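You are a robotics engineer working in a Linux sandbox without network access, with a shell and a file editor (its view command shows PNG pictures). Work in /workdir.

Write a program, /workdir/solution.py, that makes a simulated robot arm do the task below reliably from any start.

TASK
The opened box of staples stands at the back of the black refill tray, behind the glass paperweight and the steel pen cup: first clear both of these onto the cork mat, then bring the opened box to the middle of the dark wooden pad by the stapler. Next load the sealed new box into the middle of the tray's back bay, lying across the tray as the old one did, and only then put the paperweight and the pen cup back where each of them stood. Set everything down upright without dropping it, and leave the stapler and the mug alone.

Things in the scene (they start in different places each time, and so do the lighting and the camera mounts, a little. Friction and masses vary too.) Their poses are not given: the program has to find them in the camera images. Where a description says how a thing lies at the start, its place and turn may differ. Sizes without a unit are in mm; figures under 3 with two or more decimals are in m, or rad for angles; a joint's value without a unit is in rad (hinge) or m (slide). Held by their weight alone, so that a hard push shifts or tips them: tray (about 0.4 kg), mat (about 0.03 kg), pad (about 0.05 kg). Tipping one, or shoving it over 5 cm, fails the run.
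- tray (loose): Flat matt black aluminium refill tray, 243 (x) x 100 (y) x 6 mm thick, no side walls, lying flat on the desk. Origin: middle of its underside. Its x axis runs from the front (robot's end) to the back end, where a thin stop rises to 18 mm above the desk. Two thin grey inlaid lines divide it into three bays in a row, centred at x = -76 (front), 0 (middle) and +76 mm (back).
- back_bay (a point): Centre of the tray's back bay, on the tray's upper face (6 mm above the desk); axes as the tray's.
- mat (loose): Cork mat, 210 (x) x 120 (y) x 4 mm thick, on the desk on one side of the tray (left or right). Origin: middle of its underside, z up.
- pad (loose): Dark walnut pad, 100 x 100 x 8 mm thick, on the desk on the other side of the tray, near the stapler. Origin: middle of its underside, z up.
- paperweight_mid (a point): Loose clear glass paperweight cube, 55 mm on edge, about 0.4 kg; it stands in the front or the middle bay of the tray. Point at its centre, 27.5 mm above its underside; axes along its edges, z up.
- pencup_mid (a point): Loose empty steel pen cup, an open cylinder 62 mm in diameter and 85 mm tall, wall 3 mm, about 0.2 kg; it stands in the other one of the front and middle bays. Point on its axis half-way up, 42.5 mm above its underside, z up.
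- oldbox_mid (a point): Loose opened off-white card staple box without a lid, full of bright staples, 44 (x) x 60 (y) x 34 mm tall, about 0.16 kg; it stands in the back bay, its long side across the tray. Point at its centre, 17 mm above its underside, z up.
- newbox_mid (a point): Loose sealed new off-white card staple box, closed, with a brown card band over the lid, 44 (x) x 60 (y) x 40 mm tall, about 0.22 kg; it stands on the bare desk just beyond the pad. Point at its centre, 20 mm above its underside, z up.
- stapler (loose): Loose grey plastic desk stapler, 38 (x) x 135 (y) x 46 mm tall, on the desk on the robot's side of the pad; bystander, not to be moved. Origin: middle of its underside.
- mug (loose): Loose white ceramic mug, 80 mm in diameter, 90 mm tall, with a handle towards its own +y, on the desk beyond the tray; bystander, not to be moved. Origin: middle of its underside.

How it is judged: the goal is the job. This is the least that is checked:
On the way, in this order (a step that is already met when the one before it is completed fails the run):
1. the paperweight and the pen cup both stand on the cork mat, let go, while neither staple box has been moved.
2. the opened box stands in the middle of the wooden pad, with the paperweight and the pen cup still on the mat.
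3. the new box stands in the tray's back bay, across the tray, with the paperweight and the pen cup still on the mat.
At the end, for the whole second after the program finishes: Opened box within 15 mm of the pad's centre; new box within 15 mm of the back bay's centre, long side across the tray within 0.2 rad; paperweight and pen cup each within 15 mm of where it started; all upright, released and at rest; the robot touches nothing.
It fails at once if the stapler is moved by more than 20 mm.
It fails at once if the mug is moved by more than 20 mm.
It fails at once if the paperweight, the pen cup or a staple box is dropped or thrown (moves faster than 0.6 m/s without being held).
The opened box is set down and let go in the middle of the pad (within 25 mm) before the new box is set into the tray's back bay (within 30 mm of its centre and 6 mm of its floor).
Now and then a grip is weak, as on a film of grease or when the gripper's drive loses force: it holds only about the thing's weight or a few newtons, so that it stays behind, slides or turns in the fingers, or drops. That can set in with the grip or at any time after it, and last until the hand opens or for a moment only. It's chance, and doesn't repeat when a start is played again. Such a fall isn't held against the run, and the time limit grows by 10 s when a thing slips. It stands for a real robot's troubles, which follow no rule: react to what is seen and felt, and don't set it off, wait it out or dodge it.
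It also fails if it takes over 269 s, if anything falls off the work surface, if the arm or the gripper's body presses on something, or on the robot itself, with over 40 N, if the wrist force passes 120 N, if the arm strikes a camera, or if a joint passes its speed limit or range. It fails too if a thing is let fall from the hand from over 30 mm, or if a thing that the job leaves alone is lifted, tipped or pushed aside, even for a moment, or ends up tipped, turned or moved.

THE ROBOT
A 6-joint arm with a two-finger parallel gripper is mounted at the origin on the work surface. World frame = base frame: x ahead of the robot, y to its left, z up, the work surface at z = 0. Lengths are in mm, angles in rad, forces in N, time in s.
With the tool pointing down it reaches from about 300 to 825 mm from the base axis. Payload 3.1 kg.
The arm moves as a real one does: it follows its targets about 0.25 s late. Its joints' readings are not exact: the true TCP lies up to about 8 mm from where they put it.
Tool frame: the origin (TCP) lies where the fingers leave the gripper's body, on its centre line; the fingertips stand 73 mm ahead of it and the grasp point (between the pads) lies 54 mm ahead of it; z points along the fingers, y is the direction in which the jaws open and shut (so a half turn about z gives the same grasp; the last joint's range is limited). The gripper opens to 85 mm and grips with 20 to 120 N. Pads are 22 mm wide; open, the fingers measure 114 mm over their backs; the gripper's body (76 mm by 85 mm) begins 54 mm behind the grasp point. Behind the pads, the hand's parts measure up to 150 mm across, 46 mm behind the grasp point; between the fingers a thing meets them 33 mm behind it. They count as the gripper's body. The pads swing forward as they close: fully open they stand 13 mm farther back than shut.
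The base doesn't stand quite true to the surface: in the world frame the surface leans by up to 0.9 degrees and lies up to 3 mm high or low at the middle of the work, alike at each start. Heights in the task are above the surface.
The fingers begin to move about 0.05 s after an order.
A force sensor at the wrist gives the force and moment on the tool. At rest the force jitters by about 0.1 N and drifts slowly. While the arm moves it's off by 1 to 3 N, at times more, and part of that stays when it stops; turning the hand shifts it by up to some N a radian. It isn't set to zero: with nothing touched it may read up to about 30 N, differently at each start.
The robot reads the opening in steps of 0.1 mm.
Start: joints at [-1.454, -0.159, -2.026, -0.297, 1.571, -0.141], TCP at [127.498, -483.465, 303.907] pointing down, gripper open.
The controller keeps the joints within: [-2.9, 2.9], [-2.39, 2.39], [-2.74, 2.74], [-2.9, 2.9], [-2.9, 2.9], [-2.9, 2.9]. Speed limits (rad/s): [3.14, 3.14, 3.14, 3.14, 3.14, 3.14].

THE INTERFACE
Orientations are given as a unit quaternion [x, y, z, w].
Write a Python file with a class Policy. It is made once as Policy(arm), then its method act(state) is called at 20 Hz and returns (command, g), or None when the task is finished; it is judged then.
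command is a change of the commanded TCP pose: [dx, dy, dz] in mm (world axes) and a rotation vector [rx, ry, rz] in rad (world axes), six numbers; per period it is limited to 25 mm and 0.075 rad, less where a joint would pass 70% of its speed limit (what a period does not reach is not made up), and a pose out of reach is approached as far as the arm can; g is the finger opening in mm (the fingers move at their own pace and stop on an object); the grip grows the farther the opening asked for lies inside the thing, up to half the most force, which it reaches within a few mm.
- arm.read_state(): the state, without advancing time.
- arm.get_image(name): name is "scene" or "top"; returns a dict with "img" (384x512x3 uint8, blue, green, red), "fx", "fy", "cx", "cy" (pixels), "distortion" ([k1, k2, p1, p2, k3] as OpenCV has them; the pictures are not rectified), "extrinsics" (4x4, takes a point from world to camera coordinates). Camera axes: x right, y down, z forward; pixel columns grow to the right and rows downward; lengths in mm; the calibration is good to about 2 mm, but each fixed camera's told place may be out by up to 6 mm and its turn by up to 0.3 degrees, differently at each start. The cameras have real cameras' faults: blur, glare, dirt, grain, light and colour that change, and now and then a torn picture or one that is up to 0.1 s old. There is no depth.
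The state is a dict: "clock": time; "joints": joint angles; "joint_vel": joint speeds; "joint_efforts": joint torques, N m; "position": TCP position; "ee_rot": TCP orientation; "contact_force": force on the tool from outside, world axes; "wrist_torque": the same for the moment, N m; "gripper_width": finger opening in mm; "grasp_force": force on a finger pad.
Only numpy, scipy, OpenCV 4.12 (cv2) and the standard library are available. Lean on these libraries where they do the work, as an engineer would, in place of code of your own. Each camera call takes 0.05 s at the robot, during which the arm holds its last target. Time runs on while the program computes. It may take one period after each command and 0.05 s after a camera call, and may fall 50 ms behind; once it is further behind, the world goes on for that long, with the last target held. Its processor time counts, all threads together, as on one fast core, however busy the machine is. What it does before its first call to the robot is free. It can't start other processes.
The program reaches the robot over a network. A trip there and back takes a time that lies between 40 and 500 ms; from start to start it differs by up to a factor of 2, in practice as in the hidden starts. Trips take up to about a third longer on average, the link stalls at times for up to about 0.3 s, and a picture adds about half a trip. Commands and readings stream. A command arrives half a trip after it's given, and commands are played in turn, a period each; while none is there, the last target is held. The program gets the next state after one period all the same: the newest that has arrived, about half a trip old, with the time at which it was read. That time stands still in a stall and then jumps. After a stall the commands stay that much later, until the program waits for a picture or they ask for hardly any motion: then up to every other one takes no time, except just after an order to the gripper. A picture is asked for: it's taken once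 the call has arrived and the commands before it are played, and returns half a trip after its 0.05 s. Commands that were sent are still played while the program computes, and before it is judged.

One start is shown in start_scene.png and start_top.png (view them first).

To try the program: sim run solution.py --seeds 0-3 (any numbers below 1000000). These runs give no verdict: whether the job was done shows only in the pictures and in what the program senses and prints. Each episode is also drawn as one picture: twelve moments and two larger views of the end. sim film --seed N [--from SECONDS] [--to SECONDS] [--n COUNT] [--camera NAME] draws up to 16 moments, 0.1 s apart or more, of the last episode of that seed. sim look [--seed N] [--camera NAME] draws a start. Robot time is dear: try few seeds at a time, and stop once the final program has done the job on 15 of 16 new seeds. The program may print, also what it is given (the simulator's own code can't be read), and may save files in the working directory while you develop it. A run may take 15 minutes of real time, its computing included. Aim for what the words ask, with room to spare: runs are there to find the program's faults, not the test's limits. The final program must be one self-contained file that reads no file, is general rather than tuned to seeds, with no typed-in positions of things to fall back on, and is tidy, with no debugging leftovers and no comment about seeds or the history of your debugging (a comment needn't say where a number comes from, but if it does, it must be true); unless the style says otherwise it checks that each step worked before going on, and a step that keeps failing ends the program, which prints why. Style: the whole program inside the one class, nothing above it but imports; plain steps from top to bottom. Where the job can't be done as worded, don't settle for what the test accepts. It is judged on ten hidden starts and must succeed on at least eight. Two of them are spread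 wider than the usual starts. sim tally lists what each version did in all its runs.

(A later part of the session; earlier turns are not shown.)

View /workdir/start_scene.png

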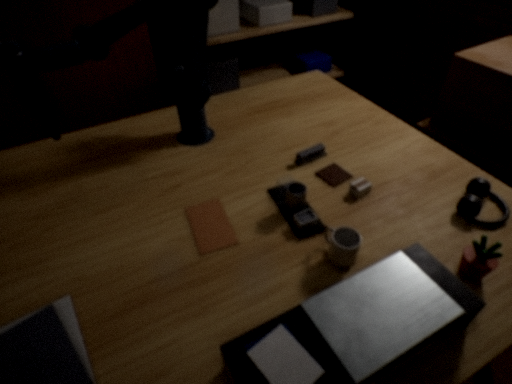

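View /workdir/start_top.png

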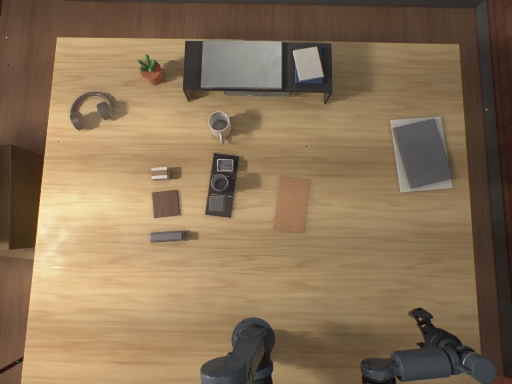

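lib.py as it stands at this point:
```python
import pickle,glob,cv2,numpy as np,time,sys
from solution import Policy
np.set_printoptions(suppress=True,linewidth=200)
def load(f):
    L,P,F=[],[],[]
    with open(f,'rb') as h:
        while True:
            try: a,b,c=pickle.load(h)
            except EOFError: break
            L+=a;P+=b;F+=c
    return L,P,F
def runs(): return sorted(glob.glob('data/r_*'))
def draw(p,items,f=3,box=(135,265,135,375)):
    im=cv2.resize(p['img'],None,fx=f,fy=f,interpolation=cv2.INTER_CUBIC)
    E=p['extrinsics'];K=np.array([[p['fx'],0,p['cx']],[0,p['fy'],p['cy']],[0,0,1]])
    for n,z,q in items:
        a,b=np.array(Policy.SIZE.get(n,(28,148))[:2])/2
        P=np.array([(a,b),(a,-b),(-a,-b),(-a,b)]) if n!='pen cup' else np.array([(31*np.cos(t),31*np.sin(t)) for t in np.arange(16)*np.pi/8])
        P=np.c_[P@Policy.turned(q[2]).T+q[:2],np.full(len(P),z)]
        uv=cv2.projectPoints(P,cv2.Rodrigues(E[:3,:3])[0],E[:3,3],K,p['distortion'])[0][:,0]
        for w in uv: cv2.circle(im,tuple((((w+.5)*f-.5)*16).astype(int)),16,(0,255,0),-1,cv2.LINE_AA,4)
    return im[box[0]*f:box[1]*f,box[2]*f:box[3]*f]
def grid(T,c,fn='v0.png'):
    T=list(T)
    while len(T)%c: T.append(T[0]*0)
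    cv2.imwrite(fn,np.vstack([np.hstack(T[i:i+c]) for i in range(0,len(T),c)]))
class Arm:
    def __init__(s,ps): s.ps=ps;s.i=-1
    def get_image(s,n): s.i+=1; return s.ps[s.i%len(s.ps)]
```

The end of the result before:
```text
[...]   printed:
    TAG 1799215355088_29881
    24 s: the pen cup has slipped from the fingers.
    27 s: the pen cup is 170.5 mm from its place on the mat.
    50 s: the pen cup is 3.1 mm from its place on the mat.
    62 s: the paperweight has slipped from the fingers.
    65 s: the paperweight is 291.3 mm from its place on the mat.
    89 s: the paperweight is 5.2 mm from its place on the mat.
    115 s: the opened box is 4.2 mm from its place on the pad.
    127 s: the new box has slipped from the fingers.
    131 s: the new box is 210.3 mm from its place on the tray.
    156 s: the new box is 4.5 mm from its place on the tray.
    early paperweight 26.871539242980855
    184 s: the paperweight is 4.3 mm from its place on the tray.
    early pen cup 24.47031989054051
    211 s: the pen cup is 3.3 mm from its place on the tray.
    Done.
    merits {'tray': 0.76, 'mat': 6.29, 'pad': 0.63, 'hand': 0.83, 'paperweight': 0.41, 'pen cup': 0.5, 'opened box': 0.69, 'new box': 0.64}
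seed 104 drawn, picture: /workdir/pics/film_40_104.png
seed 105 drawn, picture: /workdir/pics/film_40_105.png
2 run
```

```bash
cd /workdir; sed -n 1,225p solution.py; awk 'length>120' solution.py; sim run solution.py --seeds 200-203
```

```text
from itertools import chain

import cv2
import numpy as np
from scipy.spatial.transform import Rotation


class Policy:
    """Swaps the staple boxes in the refill tray; run() lists the steps.

    Units are mm, rad, N and s. A pose is (x, y, yaw) as the top camera sees it.
    Methods that move the arm are generators that yield one command per period.
    """

    class Failed(Exception):
        """The job cannot go on."""

    class Retry(Exception):
        """This try at moving a thing has gone wrong; another may work."""

    # Length along the thing's x, width along its y (the way it is gripped), height.
    SIZE = {"tray": (243, 100, 6), "mat": (210, 120, 4), "pad": (100, 100, 8),
            "paperweight": (55, 55, 55), "pen cup": (62, 62, 85),
            "opened box": (44, 60, 34), "new box": (44, 60, 40)}
    # The turn after which a thing looks the same again; 0 for a round one.
    SYMMETRY = {"paperweight": np.pi / 2, "pen cup": 0, "opened box": np.pi, "new box": np.pi}
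    # The least merit of an outline's fit that counts as having seen the thing.
    SEEN = {"tray": 0.45, "mat": 1.5, "pad": 0.35, "hand": 0.4,
            "paperweight": 0.2, "pen cup": 0.26, "opened box": 0.3, "new box": 0.35}
    BAY_PITCH = 76

    PERIOD = 0.05
    OPEN = 85
    GRIP = 35           # pad force, several times the heaviest thing's weight
    TIP = 68            # from the TCP to the fingertips, with the jaws about 60 mm apart
    KNUCKLE = 8         # from the TCP to the widest part of the open hand
    OVERLAP = 20        # how far the fingertips reach down a thing's sides
    CARRY = 35          # underside of a carried thing above the desk
    TRAVEL = 190        # TCP height at which the empty hand clears everything
    REACH = (300, 825)  # from the base axis, tool down
    NEAREST = 345       # closest to the base axis that the hand sets a thing down
    LOOKOUT = (300, 0, 290)    # TCP place from which the arm hides nothing
    SHOW_HAND = (330, 0, 205)  # TCP place where the top camera sees both knuckles
    TRIES = 4

    def __init__(self, arm):
        cv2.setNumThreads(1)
        self.arm = arm
        self.state = None
        self.target = None        # commanded TCP position
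        self.attitude = None      # commanded TCP orientation
        self.opening = self.OPEN  # commanded finger opening
        self.view = None          # latest picture
        self.first_view = None    # picture of the start
        self.pose = {}            # where each thing was last seen
        self.offsets = []         # (place as seen, the arm's xy minus the camera's xy there)
        self.colour_scale = None
        self.steps = self.run()

    def act(self, state):
        self.state = state
        try:
            command = next(self.steps)
            return command, self.opening
        except StopIteration:
            print("Done.")
        except self.Failed as why:
            print(f"Stopped: {why}.")
        return None

    # ------------------------------------------------------------------ the job

    def run(self):
        self.take_pose_as_target()
        self.view = self.picture()
        self.insist(self.survey)
        yield from self.calibrate()

        cup_home, weight_home = self.pose["pen cup"], self.pose["paperweight"]
        near, far = self.mat_spots()
        cup_spot, weight_spot = (near, far) if cup_home[0] < weight_home[0] else (far, near)
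        clear = [("pen cup", "mat", lambda: cup_spot),
                 ("paperweight", "mat", lambda: weight_spot)]
        swap = [("opened box", "pad", lambda: self.pose["pad"]),
                ("new box", "tray", lambda: self.along("tray", self.BAY_PITCH))]
        restore = [("paperweight", "tray", lambda: weight_home),
                   ("pen cup", "tray", lambda: cup_home)]

        for move in clear:
            yield from self.ensure(*move, tolerance=12)
        for move in swap + restore:
            yield from self.ensure(*move, tolerance=8)
        # Last check: moves a thing only if a later step has knocked it.
        for move in swap + restore:
            yield from self.ensure(*move, tolerance=11)

    def ensure(self, name, support, goal, tolerance):
        """Move a thing until the camera sees it at the goal, on the support."""
        self.insist(self.locate, name, self.pose[name])
        tries, undisturbed = 0, True
        while not self.is_at(name, goal(), tolerance):
            if tries == self.TRIES:
                raise self.Failed(f"the {name} is not in its place on the {support} after {tries} tries")
            tries += 1
            undisturbed = yield from self.transfer(name, support, goal(), undisturbed)
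            miss = np.linalg.norm(self.pose[name][:2] - goal()[:2])
            print(f"{self.state['clock']:.0f} s: the {name} is {miss:.1f} mm from its place on the {support}.")

    def transfer(self, name, support, goal, undisturbed):
        """One try: pick, carry, set down, then see where the thing is. Returns whether it was set down."""
        placed = False
        try:
            yield from self.pick(name)
            yield from self.while_holding(self.carry(name, goal), self.set_down(name, self.SIZE[support][2]))
            placed = True
        except self.Retry as why:
            print(f"{self.state['clock']:.0f} s: the {name} {why}.")
        hand = self.state["position"][:2]
        expected = np.r_[hand - self.offset_at(hand), self.yaw()]
        yield from self.release()
        yield from self.look()
        self.insist(self.locate, name, expected)
        # A thing that sat squarely in the fingers shows how camera and arm disagree at this place.
        seen = self.pose[name][:2]
        if placed and undisturbed and np.linalg.norm(seen - expected[:2]) < 9:
            self.offsets.append((seen, hand - seen))
        return placed

    def pick(self, name):
        pose, width = self.pose[name], self.SIZE[name][1]
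        xy = pose[:2] + self.offset_at(pose[:2])
        yaw = self.pose["tray"][2]
        yaw += self.wrap(pose[2] - yaw, self.SYMMETRY[name])
        z = self.grip_height(name, self.floor(pose))
        yield from self.arrive((*xy, self.TRAVEL), yaw)
        rest = self.state["contact_force"][2]
        yield from self.until(self.move((*xy, z), yaw, 90), lambda: self.pushed_up(rest, 12))
        yield from self.settle()
        if self.pushed_up(rest, 12):
            raise self.Retry("or something next to it is in the fingers' way")

        self.opening = width - 1.5
        yield from self.wait(1.5)
        for _ in range(5):
            shortfall = self.GRIP - self.state["grasp_force"]
            if shortfall < 8:
                break
            self.opening -= shortfall / 28  # the grip grows by about 28 N per mm ordered
            yield from self.wait(1.0)
        if self.state["grasp_force"] < self.GRIP / 2 or abs(self.state["gripper_width"] - width) > 4:
            raise self.Retry("is not firmly between the fingers")

    def carry(self, name, goal):
        """Lift a little, and leave and arrive across the tray so as to pass the neighbours."""
        z = self.grip_height(name, self.CARRY)
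        start, end = self.target[:2], goal[:2] + self.offset_at(goal[:2])
        yaw = self.yaw()
        end_yaw = goal[2] + np.pi * round((yaw - goal[2]) / np.pi)
        across = self.turned(self.pose["tray"][2])[:, 1]
        lead = across * np.clip((end - start) @ across / 3, -75, 75)
        yield from self.move((*start, z), yaw, 50)
        yield from self.settle()
        yield from self.follow([(*(start + lead), z, yaw), (*(end - lead), z, end_yaw), (*end, z, end_yaw)], 120)
        yield from self.settle()

    def set_down(self, name, floor):
        """Lower to just above the support, then creep down until it takes the weight."""
        xy, z, yaw = self.target[:2], self.grip_height(name, floor), self.yaw()
        rest = self.state["contact_force"][2]
        yield from self.until(self.move((*xy, z + 6), yaw, 18), lambda: self.pushed_up(rest, 5))
        yield from self.until(self.settle(), lambda: self.pushed_up(rest, 5))
        if self.pushed_up(rest, 5):
            # The thing has slid down in the fingers and landed early: back off and creep from there.
            z = self.state["position"][2]
            yield from self.move((*xy, z + 5), yaw, 40)
            yield from self.settle()
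        rest = self.state["contact_force"][2]
        yield from self.until(self.move((*xy, z - 9), yaw, 1.8), lambda: self.pushed_up(rest, 2))

    def while_holding(self, *motions):
        """Run motions in turn, and break off if the fingers find themselves empty."""
        held_width = self.state["gripper_width"]
        for command in chain(*motions):
            yield command
            if self.state["grasp_force"] < 0.5 and self.state["gripper_width"] < held_width - 0.15:
                raise self.Retry("has slipped from the fingers")

    def release(self):
        self.opening = self.OPEN
        yield from self.wait(0.7)
        yield from self.move((*self.target[:2], self.TRAVEL), self.yaw(), 120)

    def look(self):
        """Take the arm out of the way, get a new picture and follow any shift of tray or pad."""
        yield from self.move(self.LOOKOUT, 0, 350)
        yield from self.wait(0.4)
        self.view = self.picture()
        for name in ("tray", "pad"):
            merit, pose = self.find(name, self.SIZE[name][2], self.pose[name], (25, 25), 0.15)
            if merit > self.SEEN[name]:
                self.pose[name] = pose

    def calibrate(self):
        """Show the hand to the camera, to measure how far the camera and the arm disagree."""
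        radius, bearing = np.hypot(*self.target[:2]), np.arctan2(self.target[1], self.target[0])
        halfway = self.turned(bearing / 2) @ ((radius + self.SHOW_HAND[0]) / 2, 0)
        yield from self.move((*halfway, self.LOOKOUT[2]), self.yaw() / 2, 350)
        yield from self.arrive(self.SHOW_HAND, 0)
        yield from self.wait(0.3)
        tcp = self.state["position"]
        self.view = self.picture()
        seen = self.insist(self.see, "hand", tcp[2] - self.KNUCKLE, (*tcp[:2], 0), (22, 22), 0)[:2]
        self.offsets.append((seen, tcp[:2] - seen))
        self.view = self.first_view

    # ----------------------------------------------------------------- geometry

    @staticmethod
    def turned(yaw):
        return np.array([[np.cos(yaw), -np.sin(yaw)], [np.sin(yaw), np.cos(yaw)]])

    @staticmethod
    def wrap(angle, period):
        return (angle + period / 2) % period - period / 2 if period else 0.0

seed 200: ran (176.75 s, 3.36 s of it while the program computed)
  peaks (forces smoothed over 0.04 s; joint_speed as a share of its limit): {'wrist_N': 7.9, 'joint_speed': 0.47}
  printed:
    37 s: the pen cup is 4.0 mm from its place on the mat.
    62 s: the paperweight is 3.1 mm from its place on the mat.
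    85 s: the opened box is 6.5 mm from its place on the pad.
    96 s: the new box has slipped from the fingers.
    100 s: the new box is 258.0 mm from its place on the tray.
    127 s: the new box is 0.4 mm from its place on the tray.
    150 s: the paperweight is 1.0 mm from its place on the tray.
    173 s: the pen cup is 1.9 mm from its place on the tray.
    Done.
seed 201: ran (158.37 s, 3.12 s of it while the program computed)
  peaks (forces smoothed over 0.04 s; joint_speed as a share of its limit): {'wrist_N': 10.63, 'joint_speed': 0.45}
  printed:
    34 s: the pen cup is 4.9 mm from its place on the mat.
    60 s: the paperweight is 0.6 mm from its place on the mat.
    83 s: the opened box is 3.2 mm from its place on the pad.
    110 s: the new box is 3.3 mm from its place on the tray.
    133 s: the paperweight is 1.1 mm from its place on the tray.
    155 s: the pen cup is 4.4 mm from its place on the tray.
    Done.
seed 202: ran (153.01 s, 3.31 s of it while the program computed)
  peaks (forces smoothed over 0.04 s; joint_speed as a share of its limit): {'wrist_N': 7.43, 'joint_speed': 0.45}
  printed:
    31 s: the pen cup is 5.5 mm from its place on the mat.
    53 s: the paperweight is 2.3 mm from its place on the mat.
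    77 s: the opened box is 1.6 mm from its place on the pad.
    100 s: the new box is 0.8 mm from its place on the tray.
    124 s: the paperweight is 1.8 mm from its place on the tray.
    150 s: the pen cup is 3.3 mm from its place on the tray.
    Done.
seed 203: ran (158.07 s, 3.17 s of it while the program computed)
  peaks (forces smoothed over 0.04 s; joint_speed as a share of its limit): {'wrist_N': 6.54, 'joint_speed': 0.45}
  printed:
    35 s: the pen cup is 3.3 mm from its place on the mat.
    61 s: the paperweight is 2.0 mm from its place on the mat.
    83 s: the opened box is 2.3 mm from its place on the pad.
    109 s: the new box is 1.8 mm from its place on the tray.
    132 s: the paperweight is 0.2 mm from its place on the tray.
    154 s: the pen cup is 0.6 mm from its place on the tray.
    Done.
seed 200 drawn, picture: /workdir/pics/film_44_200.png
seed 201 drawn, picture: /workdir/pics/film_44_201.png
seed 202 drawn, picture: /workdir/pics/film_44_202.png
seed 203 drawn, picture: /workdir/pics/film_44_203.png
4 run
```

View /workdir/pics/film_44_200.png

```bash
cd /workdir; sim run solution.py --seeds 204-207
```

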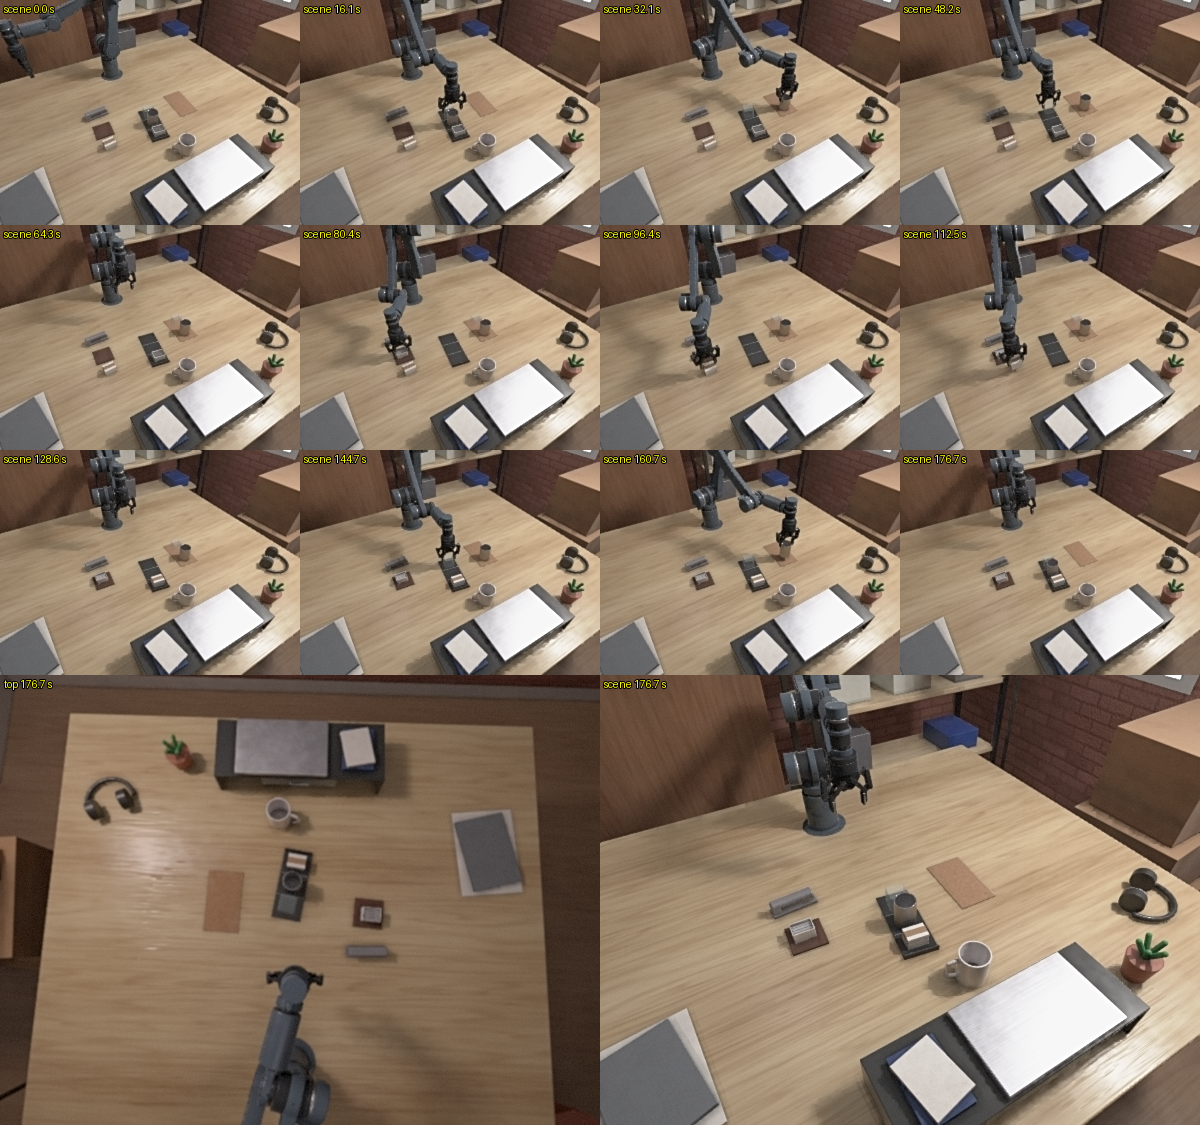

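```text
seed 204: ran (157.77 s, 3.25 s of it while the program computed)
  peaks (forces smoothed over 0.04 s; joint_speed as a share of its limit): {'wrist_N': 10.54, 'joint_speed': 0.46}
  printed:
    34 s: the pen cup is 4.8 mm from its place on the mat.
    58 s: the paperweight is 1.4 mm from its place on the mat.
    81 s: the opened box is 4.8 mm from its place on the pad.
    109 s: the new box is 1.2 mm from its place on the tray.
    132 s: the paperweight is 0.5 mm from its place on the tray.
    154 s: the pen cup is 1.0 mm from its place on the tray.
    Done.
seed 205: ran (154.28 s, 3.21 s of it while the program computed)
  peaks (forces smoothed over 0.04 s; joint_speed as a share of its limit): {'wrist_N': 10.3, 'joint_speed': 0.46}
  printed:
    33 s: the pen cup is 3.3 mm from its place on the mat.
    59 s: the paperweight is 0.6 mm from its place on the mat.
    81 s: the opened box is 3.0 mm from its place on the pad.
    106 s: the new box is 1.6 mm from its place on the tray.
    129 s: the paperweight is 0.3 mm from its place on the tray.
    151 s: the pen cup is 0.4 mm from its place on the tray.
    Done.
seed 206: ran (160.22 s, 3.08 s of it while the program computed)
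  peaks (forces smoothed over 0.04 s; joint_speed as a share of its limit): {'wrist_N': 10.59, 'joint_speed': 0.45}
  printed:
    32 s: the pen cup is 1.8 mm from its place on the mat.
    54 s: the paperweight is 2.0 mm from its place on the mat.
    81 s: the opened box is 1.8 mm from its place on the pad.
    106 s: the new box is 3.3 mm from its place on the tray.
    131 s: the paperweight is 0.2 mm from its place on the tray.
    156 s: the pen cup is 1.3 mm from its place on the tray.
    Done.
seed 207: ran (156.2 s, 3.15 s of it while the program computed)
  peaks (forces smoothed over 0.04 s; joint_speed as a share of its limit): {'wrist_N': 7.86, 'joint_speed': 0.45}
  printed:
    32 s: the pen cup is 3.9 mm from its place on the mat.
    54 s: the paperweight is 1.1 mm from its place on the mat.
    79 s: the opened box is 1.6 mm from its place on the pad.
    103 s: the new box is 1.4 mm from its place on the tray.
    128 s: the paperweight is 1.0 mm from its place on the tray.
    152 s: the pen cup is 1.8 mm from its place on the tray.
    Done.
seed 204 drawn, picture: /workdir/pics/film_48_204.png
seed 205 drawn, picture: /workdir/pics/film_48_205.png
seed 206 drawn, picture: /workdir/pics/film_48_206.png
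seed 207 drawn, picture: /workdir/pics/film_48_207.png
4 run
```

```bash
cd /workdir; sim run solution.py --seeds 208-211; sim run solution.py --seeds 212-215; sim tally
```

```text
seed 208: ran (171.49 s, 3.4 s of it while the program computed)
  peaks (forces smoothed over 0.04 s; joint_speed as a share of its limit): {'wrist_N': 11.49, 'joint_speed': 0.45}
  printed:
    31 s: the pen cup is 3.1 mm from its place on the mat.
    52 s: the paperweight is 2.1 mm from its place on the mat.
    78 s: the opened box is 2.6 mm from its place on the pad.
    92 s: the new box is not firmly between the fingers.
    96 s: the new box is 254.9 mm from its place on the tray.
    119 s: the new box is 1.5 mm from its place on the tray.
    144 s: the paperweight is 4.4 mm from its place on the tray.
    168 s: the pen cup is 1.4 mm from its place on the tray.
    Done.
seed 209: ran (180.86 s, 3.4 s of it while the program computed)
  peaks (forces smoothed over 0.04 s; joint_speed as a share of its limit): {'wrist_N': 10.98, 'joint_speed': 0.45}
  printed:
    33 s: the pen cup is 5.4 mm from its place on the mat.
    56 s: the paperweight is 3.7 mm from its place on the mat.
    70 s: the opened box is not firmly between the fingers.
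    74 s: the opened box is 304.4 mm from its place on the pad.
    101 s: the opened box is 2.0 mm from its place on the pad.
    125 s: the new box is 1.9 mm from its place on the tray.
    151 s: the paperweight is 1.3 mm from its place on the tray.
    177 s: the pen cup is 2.7 mm from its place on the tray.
    Done.
seed 210: ran (153.67 s, 3.19 s of it while the program computed)
  peaks (forces smoothed over 0.04 s; joint_speed as a share of its limit): {'wrist_N': 7.01, 'joint_speed': 0.47}
  printed:
    31 s: the pen cup is 5.1 mm from its place on the mat.
    53 s: the paperweight is 1.6 mm from its place on the mat.
    77 s: the opened box is 2.3 mm from its place on the pad.
    100 s: the new box is 2.4 mm from its place on the tray.
    126 s: the paperweight is 1.0 mm from its place on the tray.
    150 s: the pen cup is 1.2 mm from its place on the tray.
    Done.
seed 211: ran (165.31 s, 3.19 s of it while the program computed)
  peaks (forces smoothed over 0.04 s; joint_speed as a share of its limit): {'wrist_N': 9.32, 'joint_speed': 0.46}
  printed:
    36 s: the pen cup is 5.0 mm from its place on the mat.
    62 s: the paperweight is 1.8 mm from its place on the mat.
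    86 s: the opened box is 3.7 mm from its place on the pad.
    114 s: the new box is 1.8 mm from its place on the tray.
    138 s: the paperweight is 1.0 mm from its place on the tray.
    161 s: the pen cup is 0.8 mm from its place on the tray.
    Done.
seed 208 drawn, picture: /workdir/pics/film_52_208.png
seed 209 drawn, picture: /workdir/pics/film_52_209.png
seed 210 drawn, picture: /workdir/pics/film_52_210.png
seed 211 drawn, picture: /workdir/pics/film_52_211.png
4 run
seed 212: ran (159.92 s, 3.19 s of it while the program computed)
  peaks (forces smoothed over 0.04 s; joint_speed as a share of its limit): {'wrist_N': 9.45, 'joint_speed': 0.45}
  printed:
    32 s: the pen cup is 4.4 mm from its place on the mat.
    55 s: the paperweight is 4.3 mm from its place on the mat.
    81 s: the opened box is 4.3 mm from its place on the pad.
    104 s: the new box is 2.5 mm from its place on the tray.
    131 s: the paperweight is 1.8 mm from its place on the tray.
    156 s: the pen cup is 4.5 mm from its place on the tray.
    Done.
seed 213: ran (164.09 s, 3.12 s of it while the program computed)
  peaks (forces smoothed over 0.04 s; joint_speed as a share of its limit): {'wrist_N': 9.47, 'joint_speed': 0.46}
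  printed:
    36 s: the pen cup is 3.1 mm from its place on the mat.
    62 s: the paperweight is 1.8 mm from its place on the mat.
    85 s: the opened box is 4.3 mm from its place on the pad.
    113 s: the new box is 0.2 mm from its place on the tray.
    137 s: the paperweight is 0.8 mm from its place on the tray.
    160 s: the pen cup is 0.6 mm from its place on the tray.
    Done.
seed 214: ran (158.74 s, 3.2 s of it while the program computed)
  peaks (forces smoothed over 0.04 s; joint_speed as a share of its limit): {'wrist_N': 7.74, 'joint_speed': 0.46}
  printed:
    33 s: the pen cup is 1.6 mm from its place on the mat.
    55 s: the paperweight is 0.9 mm from its place on the mat.
    81 s: the opened box is 2.2 mm from its place on the pad.
    105 s: the new box is 3.6 mm from its place on the tray.
    130 s: the paperweight is 6.1 mm from its place on the tray.
    155 s: the pen cup is 0.3 mm from its place on the tray.
    Done.
seed 215: ran (170.02 s, 3.28 s of it while the program computed)
  peaks (forces smoothed over 0.04 s; joint_speed as a share of its limit): {'wrist_N': 8.15, 'joint_speed': 0.46}
  printed:
    39 s: the pen cup is 7.0 mm from its place on the mat.
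    66 s: the paperweight is 3.1 mm from its place on the mat.
    90 s: the opened box is 3.1 mm from its place on the pad.
    118 s: the new box is 1.8 mm from its place on the tray.
    142 s: the paperweight is 0.3 mm from its place on the tray.
    166 s: the pen cup is 1.0 mm from its place on the tray.
    Done.
seed 212 drawn, picture: /workdir/pics/film_56_212.png
seed 213 drawn, picture: /workdir/pics/film_56_213.png
seed 214 drawn, picture: /workdir/pics/film_56_214.png
seed 215 drawn, picture: /workdir/pics/film_56_215.png
4 run
version 1, probe.py: 2 runs, on seeds 0-1; peak wrist force 0 N, highest fall 0 mm, largest shift of a thing to be left alone 0 mm
version 2, probe.py: 22 runs, on seeds 2-23; peak wrist force 0 N, highest fall 0 mm, largest shift of a thing to be left alone 0 mm
version 3, exp1.py: 1 runs, on seeds 0; peak wrist force 120 N, highest fall 0 mm, largest shift of a thing to be left alone 0 mm
version 4, exp1.py: 1 runs, on seeds 0; peak wrist force 75 N, highest fall 0 mm, largest shift of a thing to be left alone 0 mm
version 5, dev.py: 1 runs, on seeds 0; peak wrist force 8 N, highest fall 0 mm, largest shift of a thing to be left alone 4 mm
version 6, dev.py: 1 runs, on seeds 0; peak wrist force 16 N, highest fall 0 mm, largest shift of a thing to be left alone 1 mm
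version 7, dev.py: 4 runs, on seeds 1-4; peak wrist force 10 N, highest fall 0 mm, largest shift of a thing to be left alone 4 mm
version 8, dev.py: 2 runs, on seeds 5-6; peak wrist force 36 N, highest fall 8 mm, largest shift of a thing to be left alone 7 mm
version 9, dev.py: 4 runs, on seeds 100-103; peak wrist force 11 N, highest fall 0 mm, largest shift of a thing to be left alone 2 mm
version 10, dev.py: 2 runs, on seeds 104-105; peak wrist force 32 N, highest fall 9 mm, largest shift of a thing to be left alone 5 mm
version 11, solution.py as it stands: 16 runs, on seeds 200-215; peak wrist force 12 N, highest fall 0 mm, largest shift of a thing to be left alone 5 mm
```

```bash
cd /workdir; cat > shift.py <<'E'
from lib import *
T=[]
for f in runs():
    L,P,F=load(f)
    v=Policy(Arm([p for p,_ in P[:3]]));v.view=a=v.picture();v.survey();p0=dict(v.pose)
    n=len(P);k=2 if f==runs()[0] else 3
    v.arm=Arm([p for p,_ in P[n-k:]]);v.view=b=v.picture()
    print(f[-9:],{m:(v.find(m,v.SIZE[m][2],p0[m],(15,15),.1)[1]-p0[m]).round(2).tolist() for m in('tray','mat','pad')})
    d=v.plan_view(b['img']-a['img'],np.array([590,0,0.]),0,(330,450),1.6)[::-1,::-1]
    T.append(np.clip(128+d*300,0,255).astype(np.uint8))
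grid(T[:9],3)
T=[]
for s in range(200,216):
    im=cv2.imread(glob.glob('pics/film_*_%d.png'%s)[0])[675:,600:][130:330,130:450]
    im=cv2.resize(im,None,fx=1.5,fy=1.5,interpolation=cv2.INTER_CUBIC);cv2.putText(im,str(s),(4,18),0,.6,(0,255,255),2);T.append(im)
grid(T,4,'v1.png')
E
python3 shift.py
```

View /workdir/v0.png

View /workdir/v1.png

```text
_5735.pkl {'tray': [0.0, 0.0, 0.0], 'mat': [-0.75, -0.06, 0.0], 'pad': [0.12, 0.74, 0.0]}
_8062.pkl {'tray': [0.0, 0.0, 0.0], 'mat': [0.0, 0.0, 0.0], 'pad': [0.74, 0.76, 0.0]}
_8060.pkl {'tray': [0.0, 0.0, 0.0], 'mat': [-2.13, 1.04, -0.01], 'pad': [0.89, 1.42, 0.0]}
_8063.pkl {'tray': [0.0, 0.0, 0.01], 'mat': [0.0, 0.0, 0.0], 'pad': [0.0, 0.75, 0.0]}
_8058.pkl {'tray': [0.73, 0.17, 0.0], 'mat': [0.0, 0.0, 0.0], 'pad': [1.49, 0.77, 0.0]}
16256.pkl {'tray': [0.0, 0.0, 0.01], 'mat': [0.0, 0.0, -0.01], 'pad': [0.0, 0.0, 0.0]}
16255.pkl {'tray': [0.0, 0.0, 0.01], 'mat': [-0.86, -0.63, -0.01], 'pad': [0.81, 0.68, 0.0]}
21816.pkl {'tray': [0.73, -0.17, 0.0], 'mat': [-0.74, -0.1, 0.0], 'pad': [0.05, 0.75, -0.01]}
21820.pkl {'tray': [0.0, 0.0, 0.0], 'mat': [-3.75, -0.07, 0.0], 'pad': [0.03, 0.75, 0.0]}
21822.pkl {'tray': [0.0, 0.0, 0.0], 'mat': [0.0, 0.0, 0.0], 'pad': [0.75, 0.05, 0.0]}
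21818.pkl {'tray': [0.0, 0.0, 0.0], 'mat': [0.0, 0.0, -0.01], 'pad': [1.46, 0.83, 0.0]}
29880.pkl {'tray': [0.0, 0.0, 0.0], 'mat': [-0.02, -0.75, 0.01], 'pad': [0.0, 0.0, 0.0]}
29881.pkl {'tray': [0.0, 0.0, 0.0], 'mat': [0.0, 0.0, -0.01], 'pad': [0.0, 0.0, 0.0]}
```

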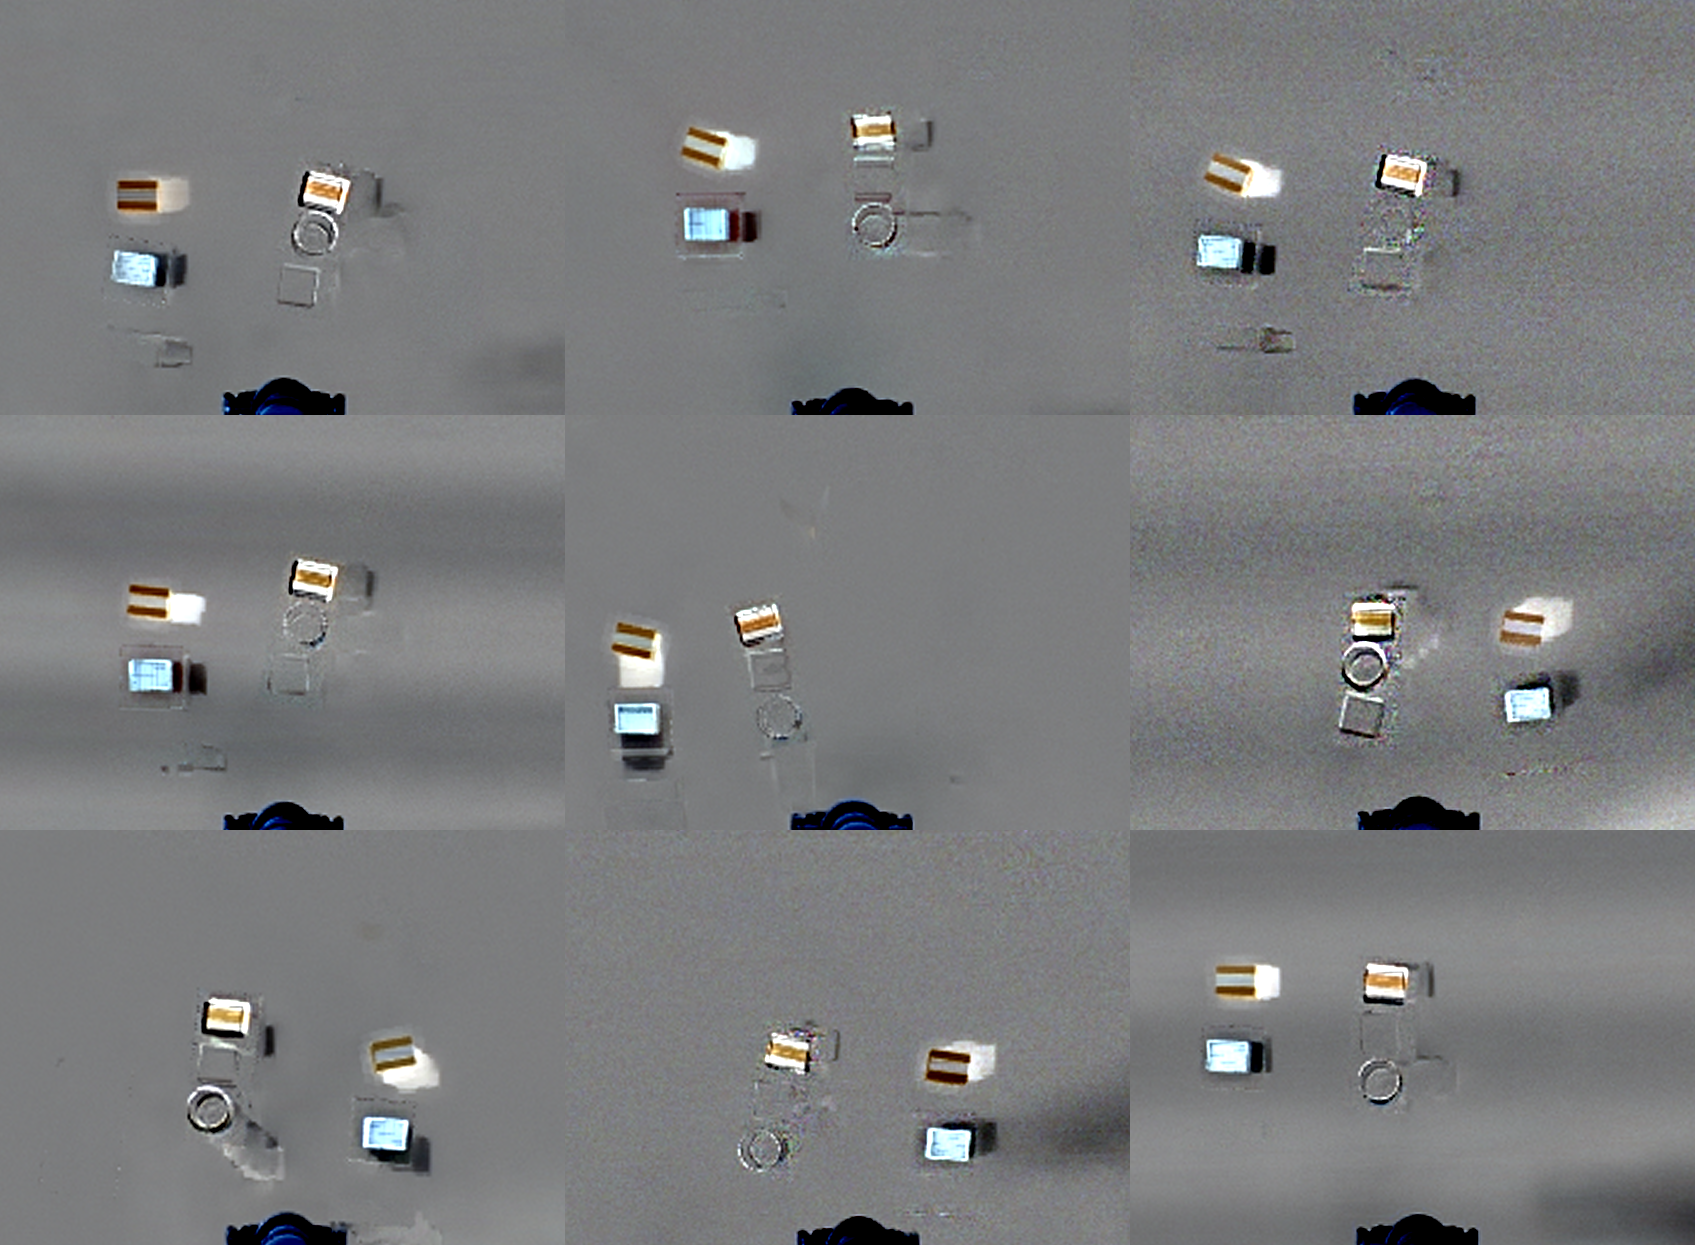

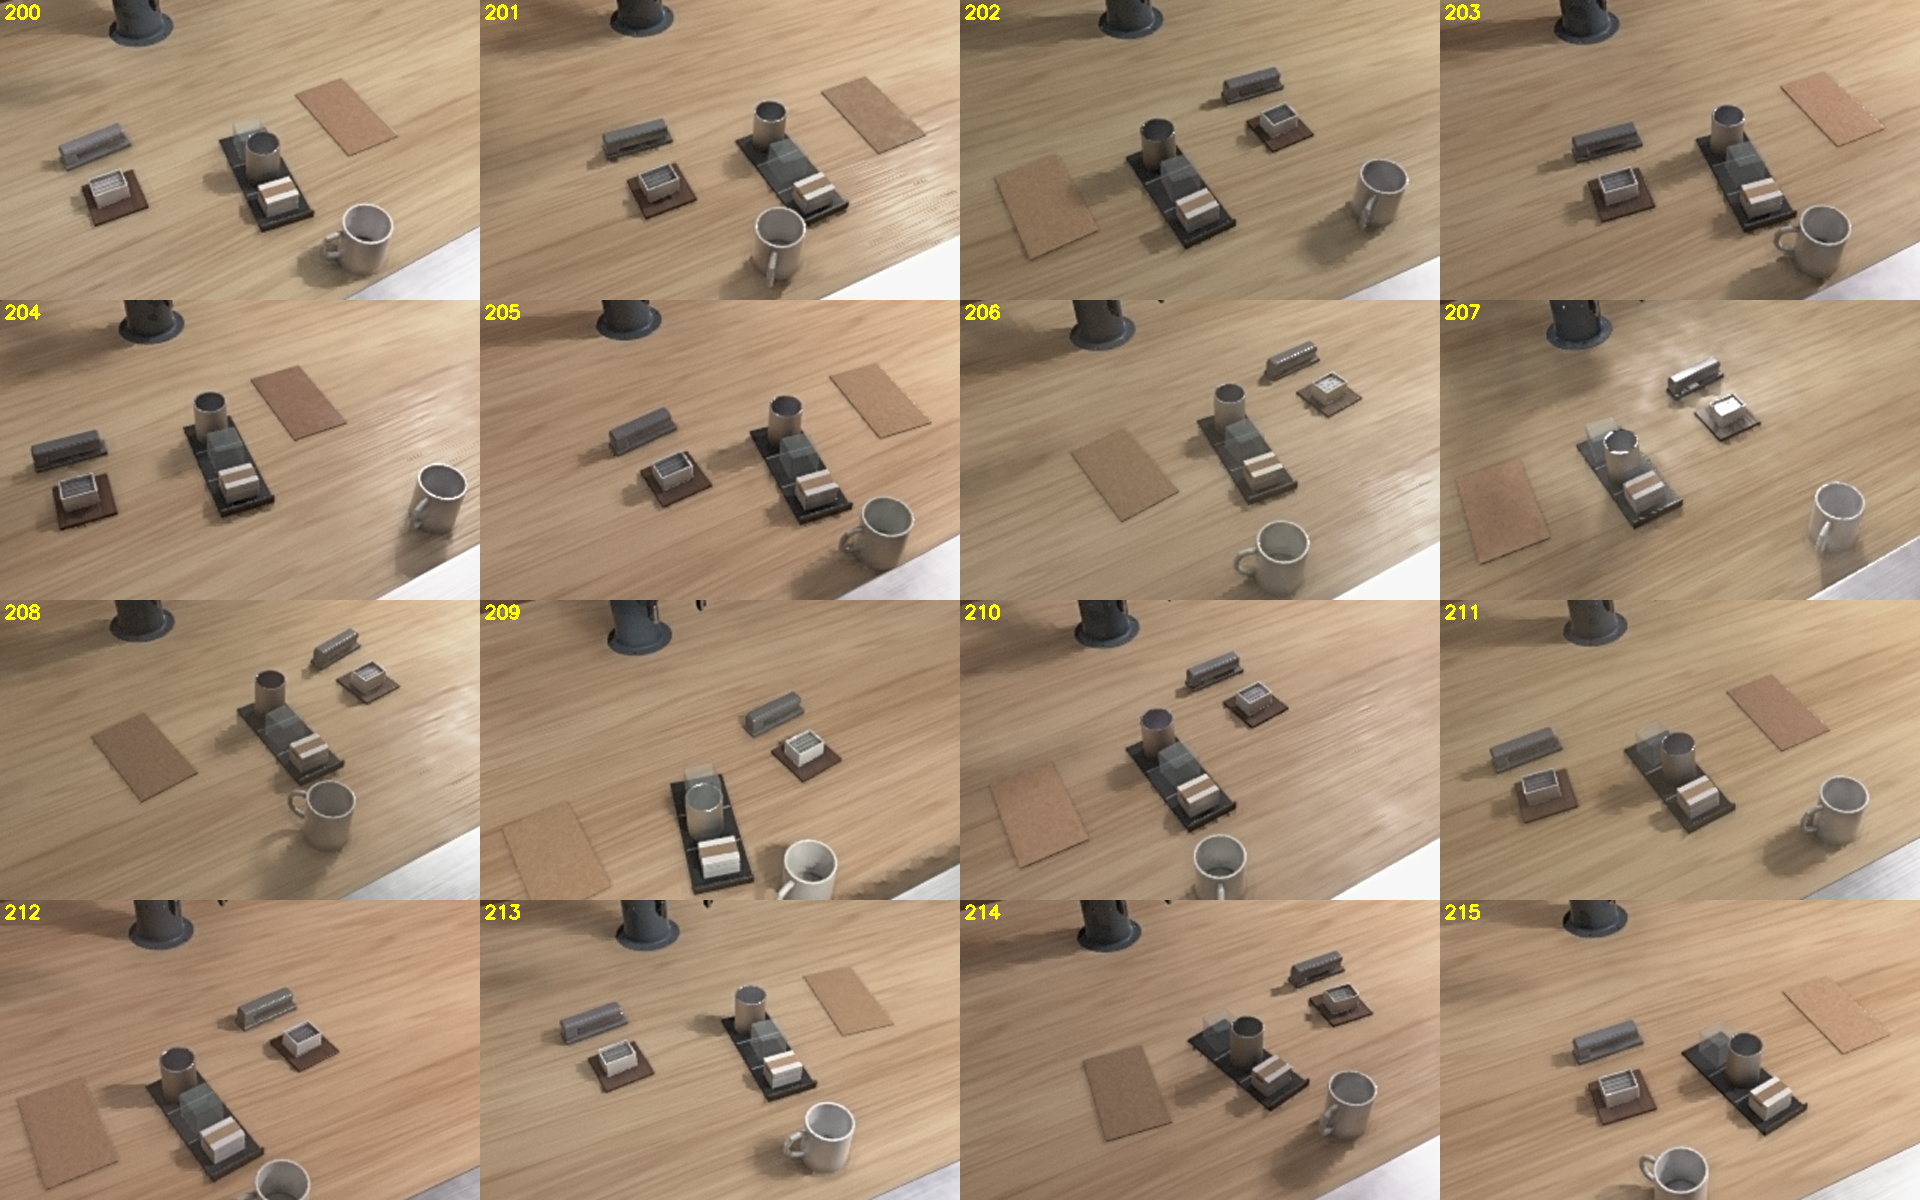

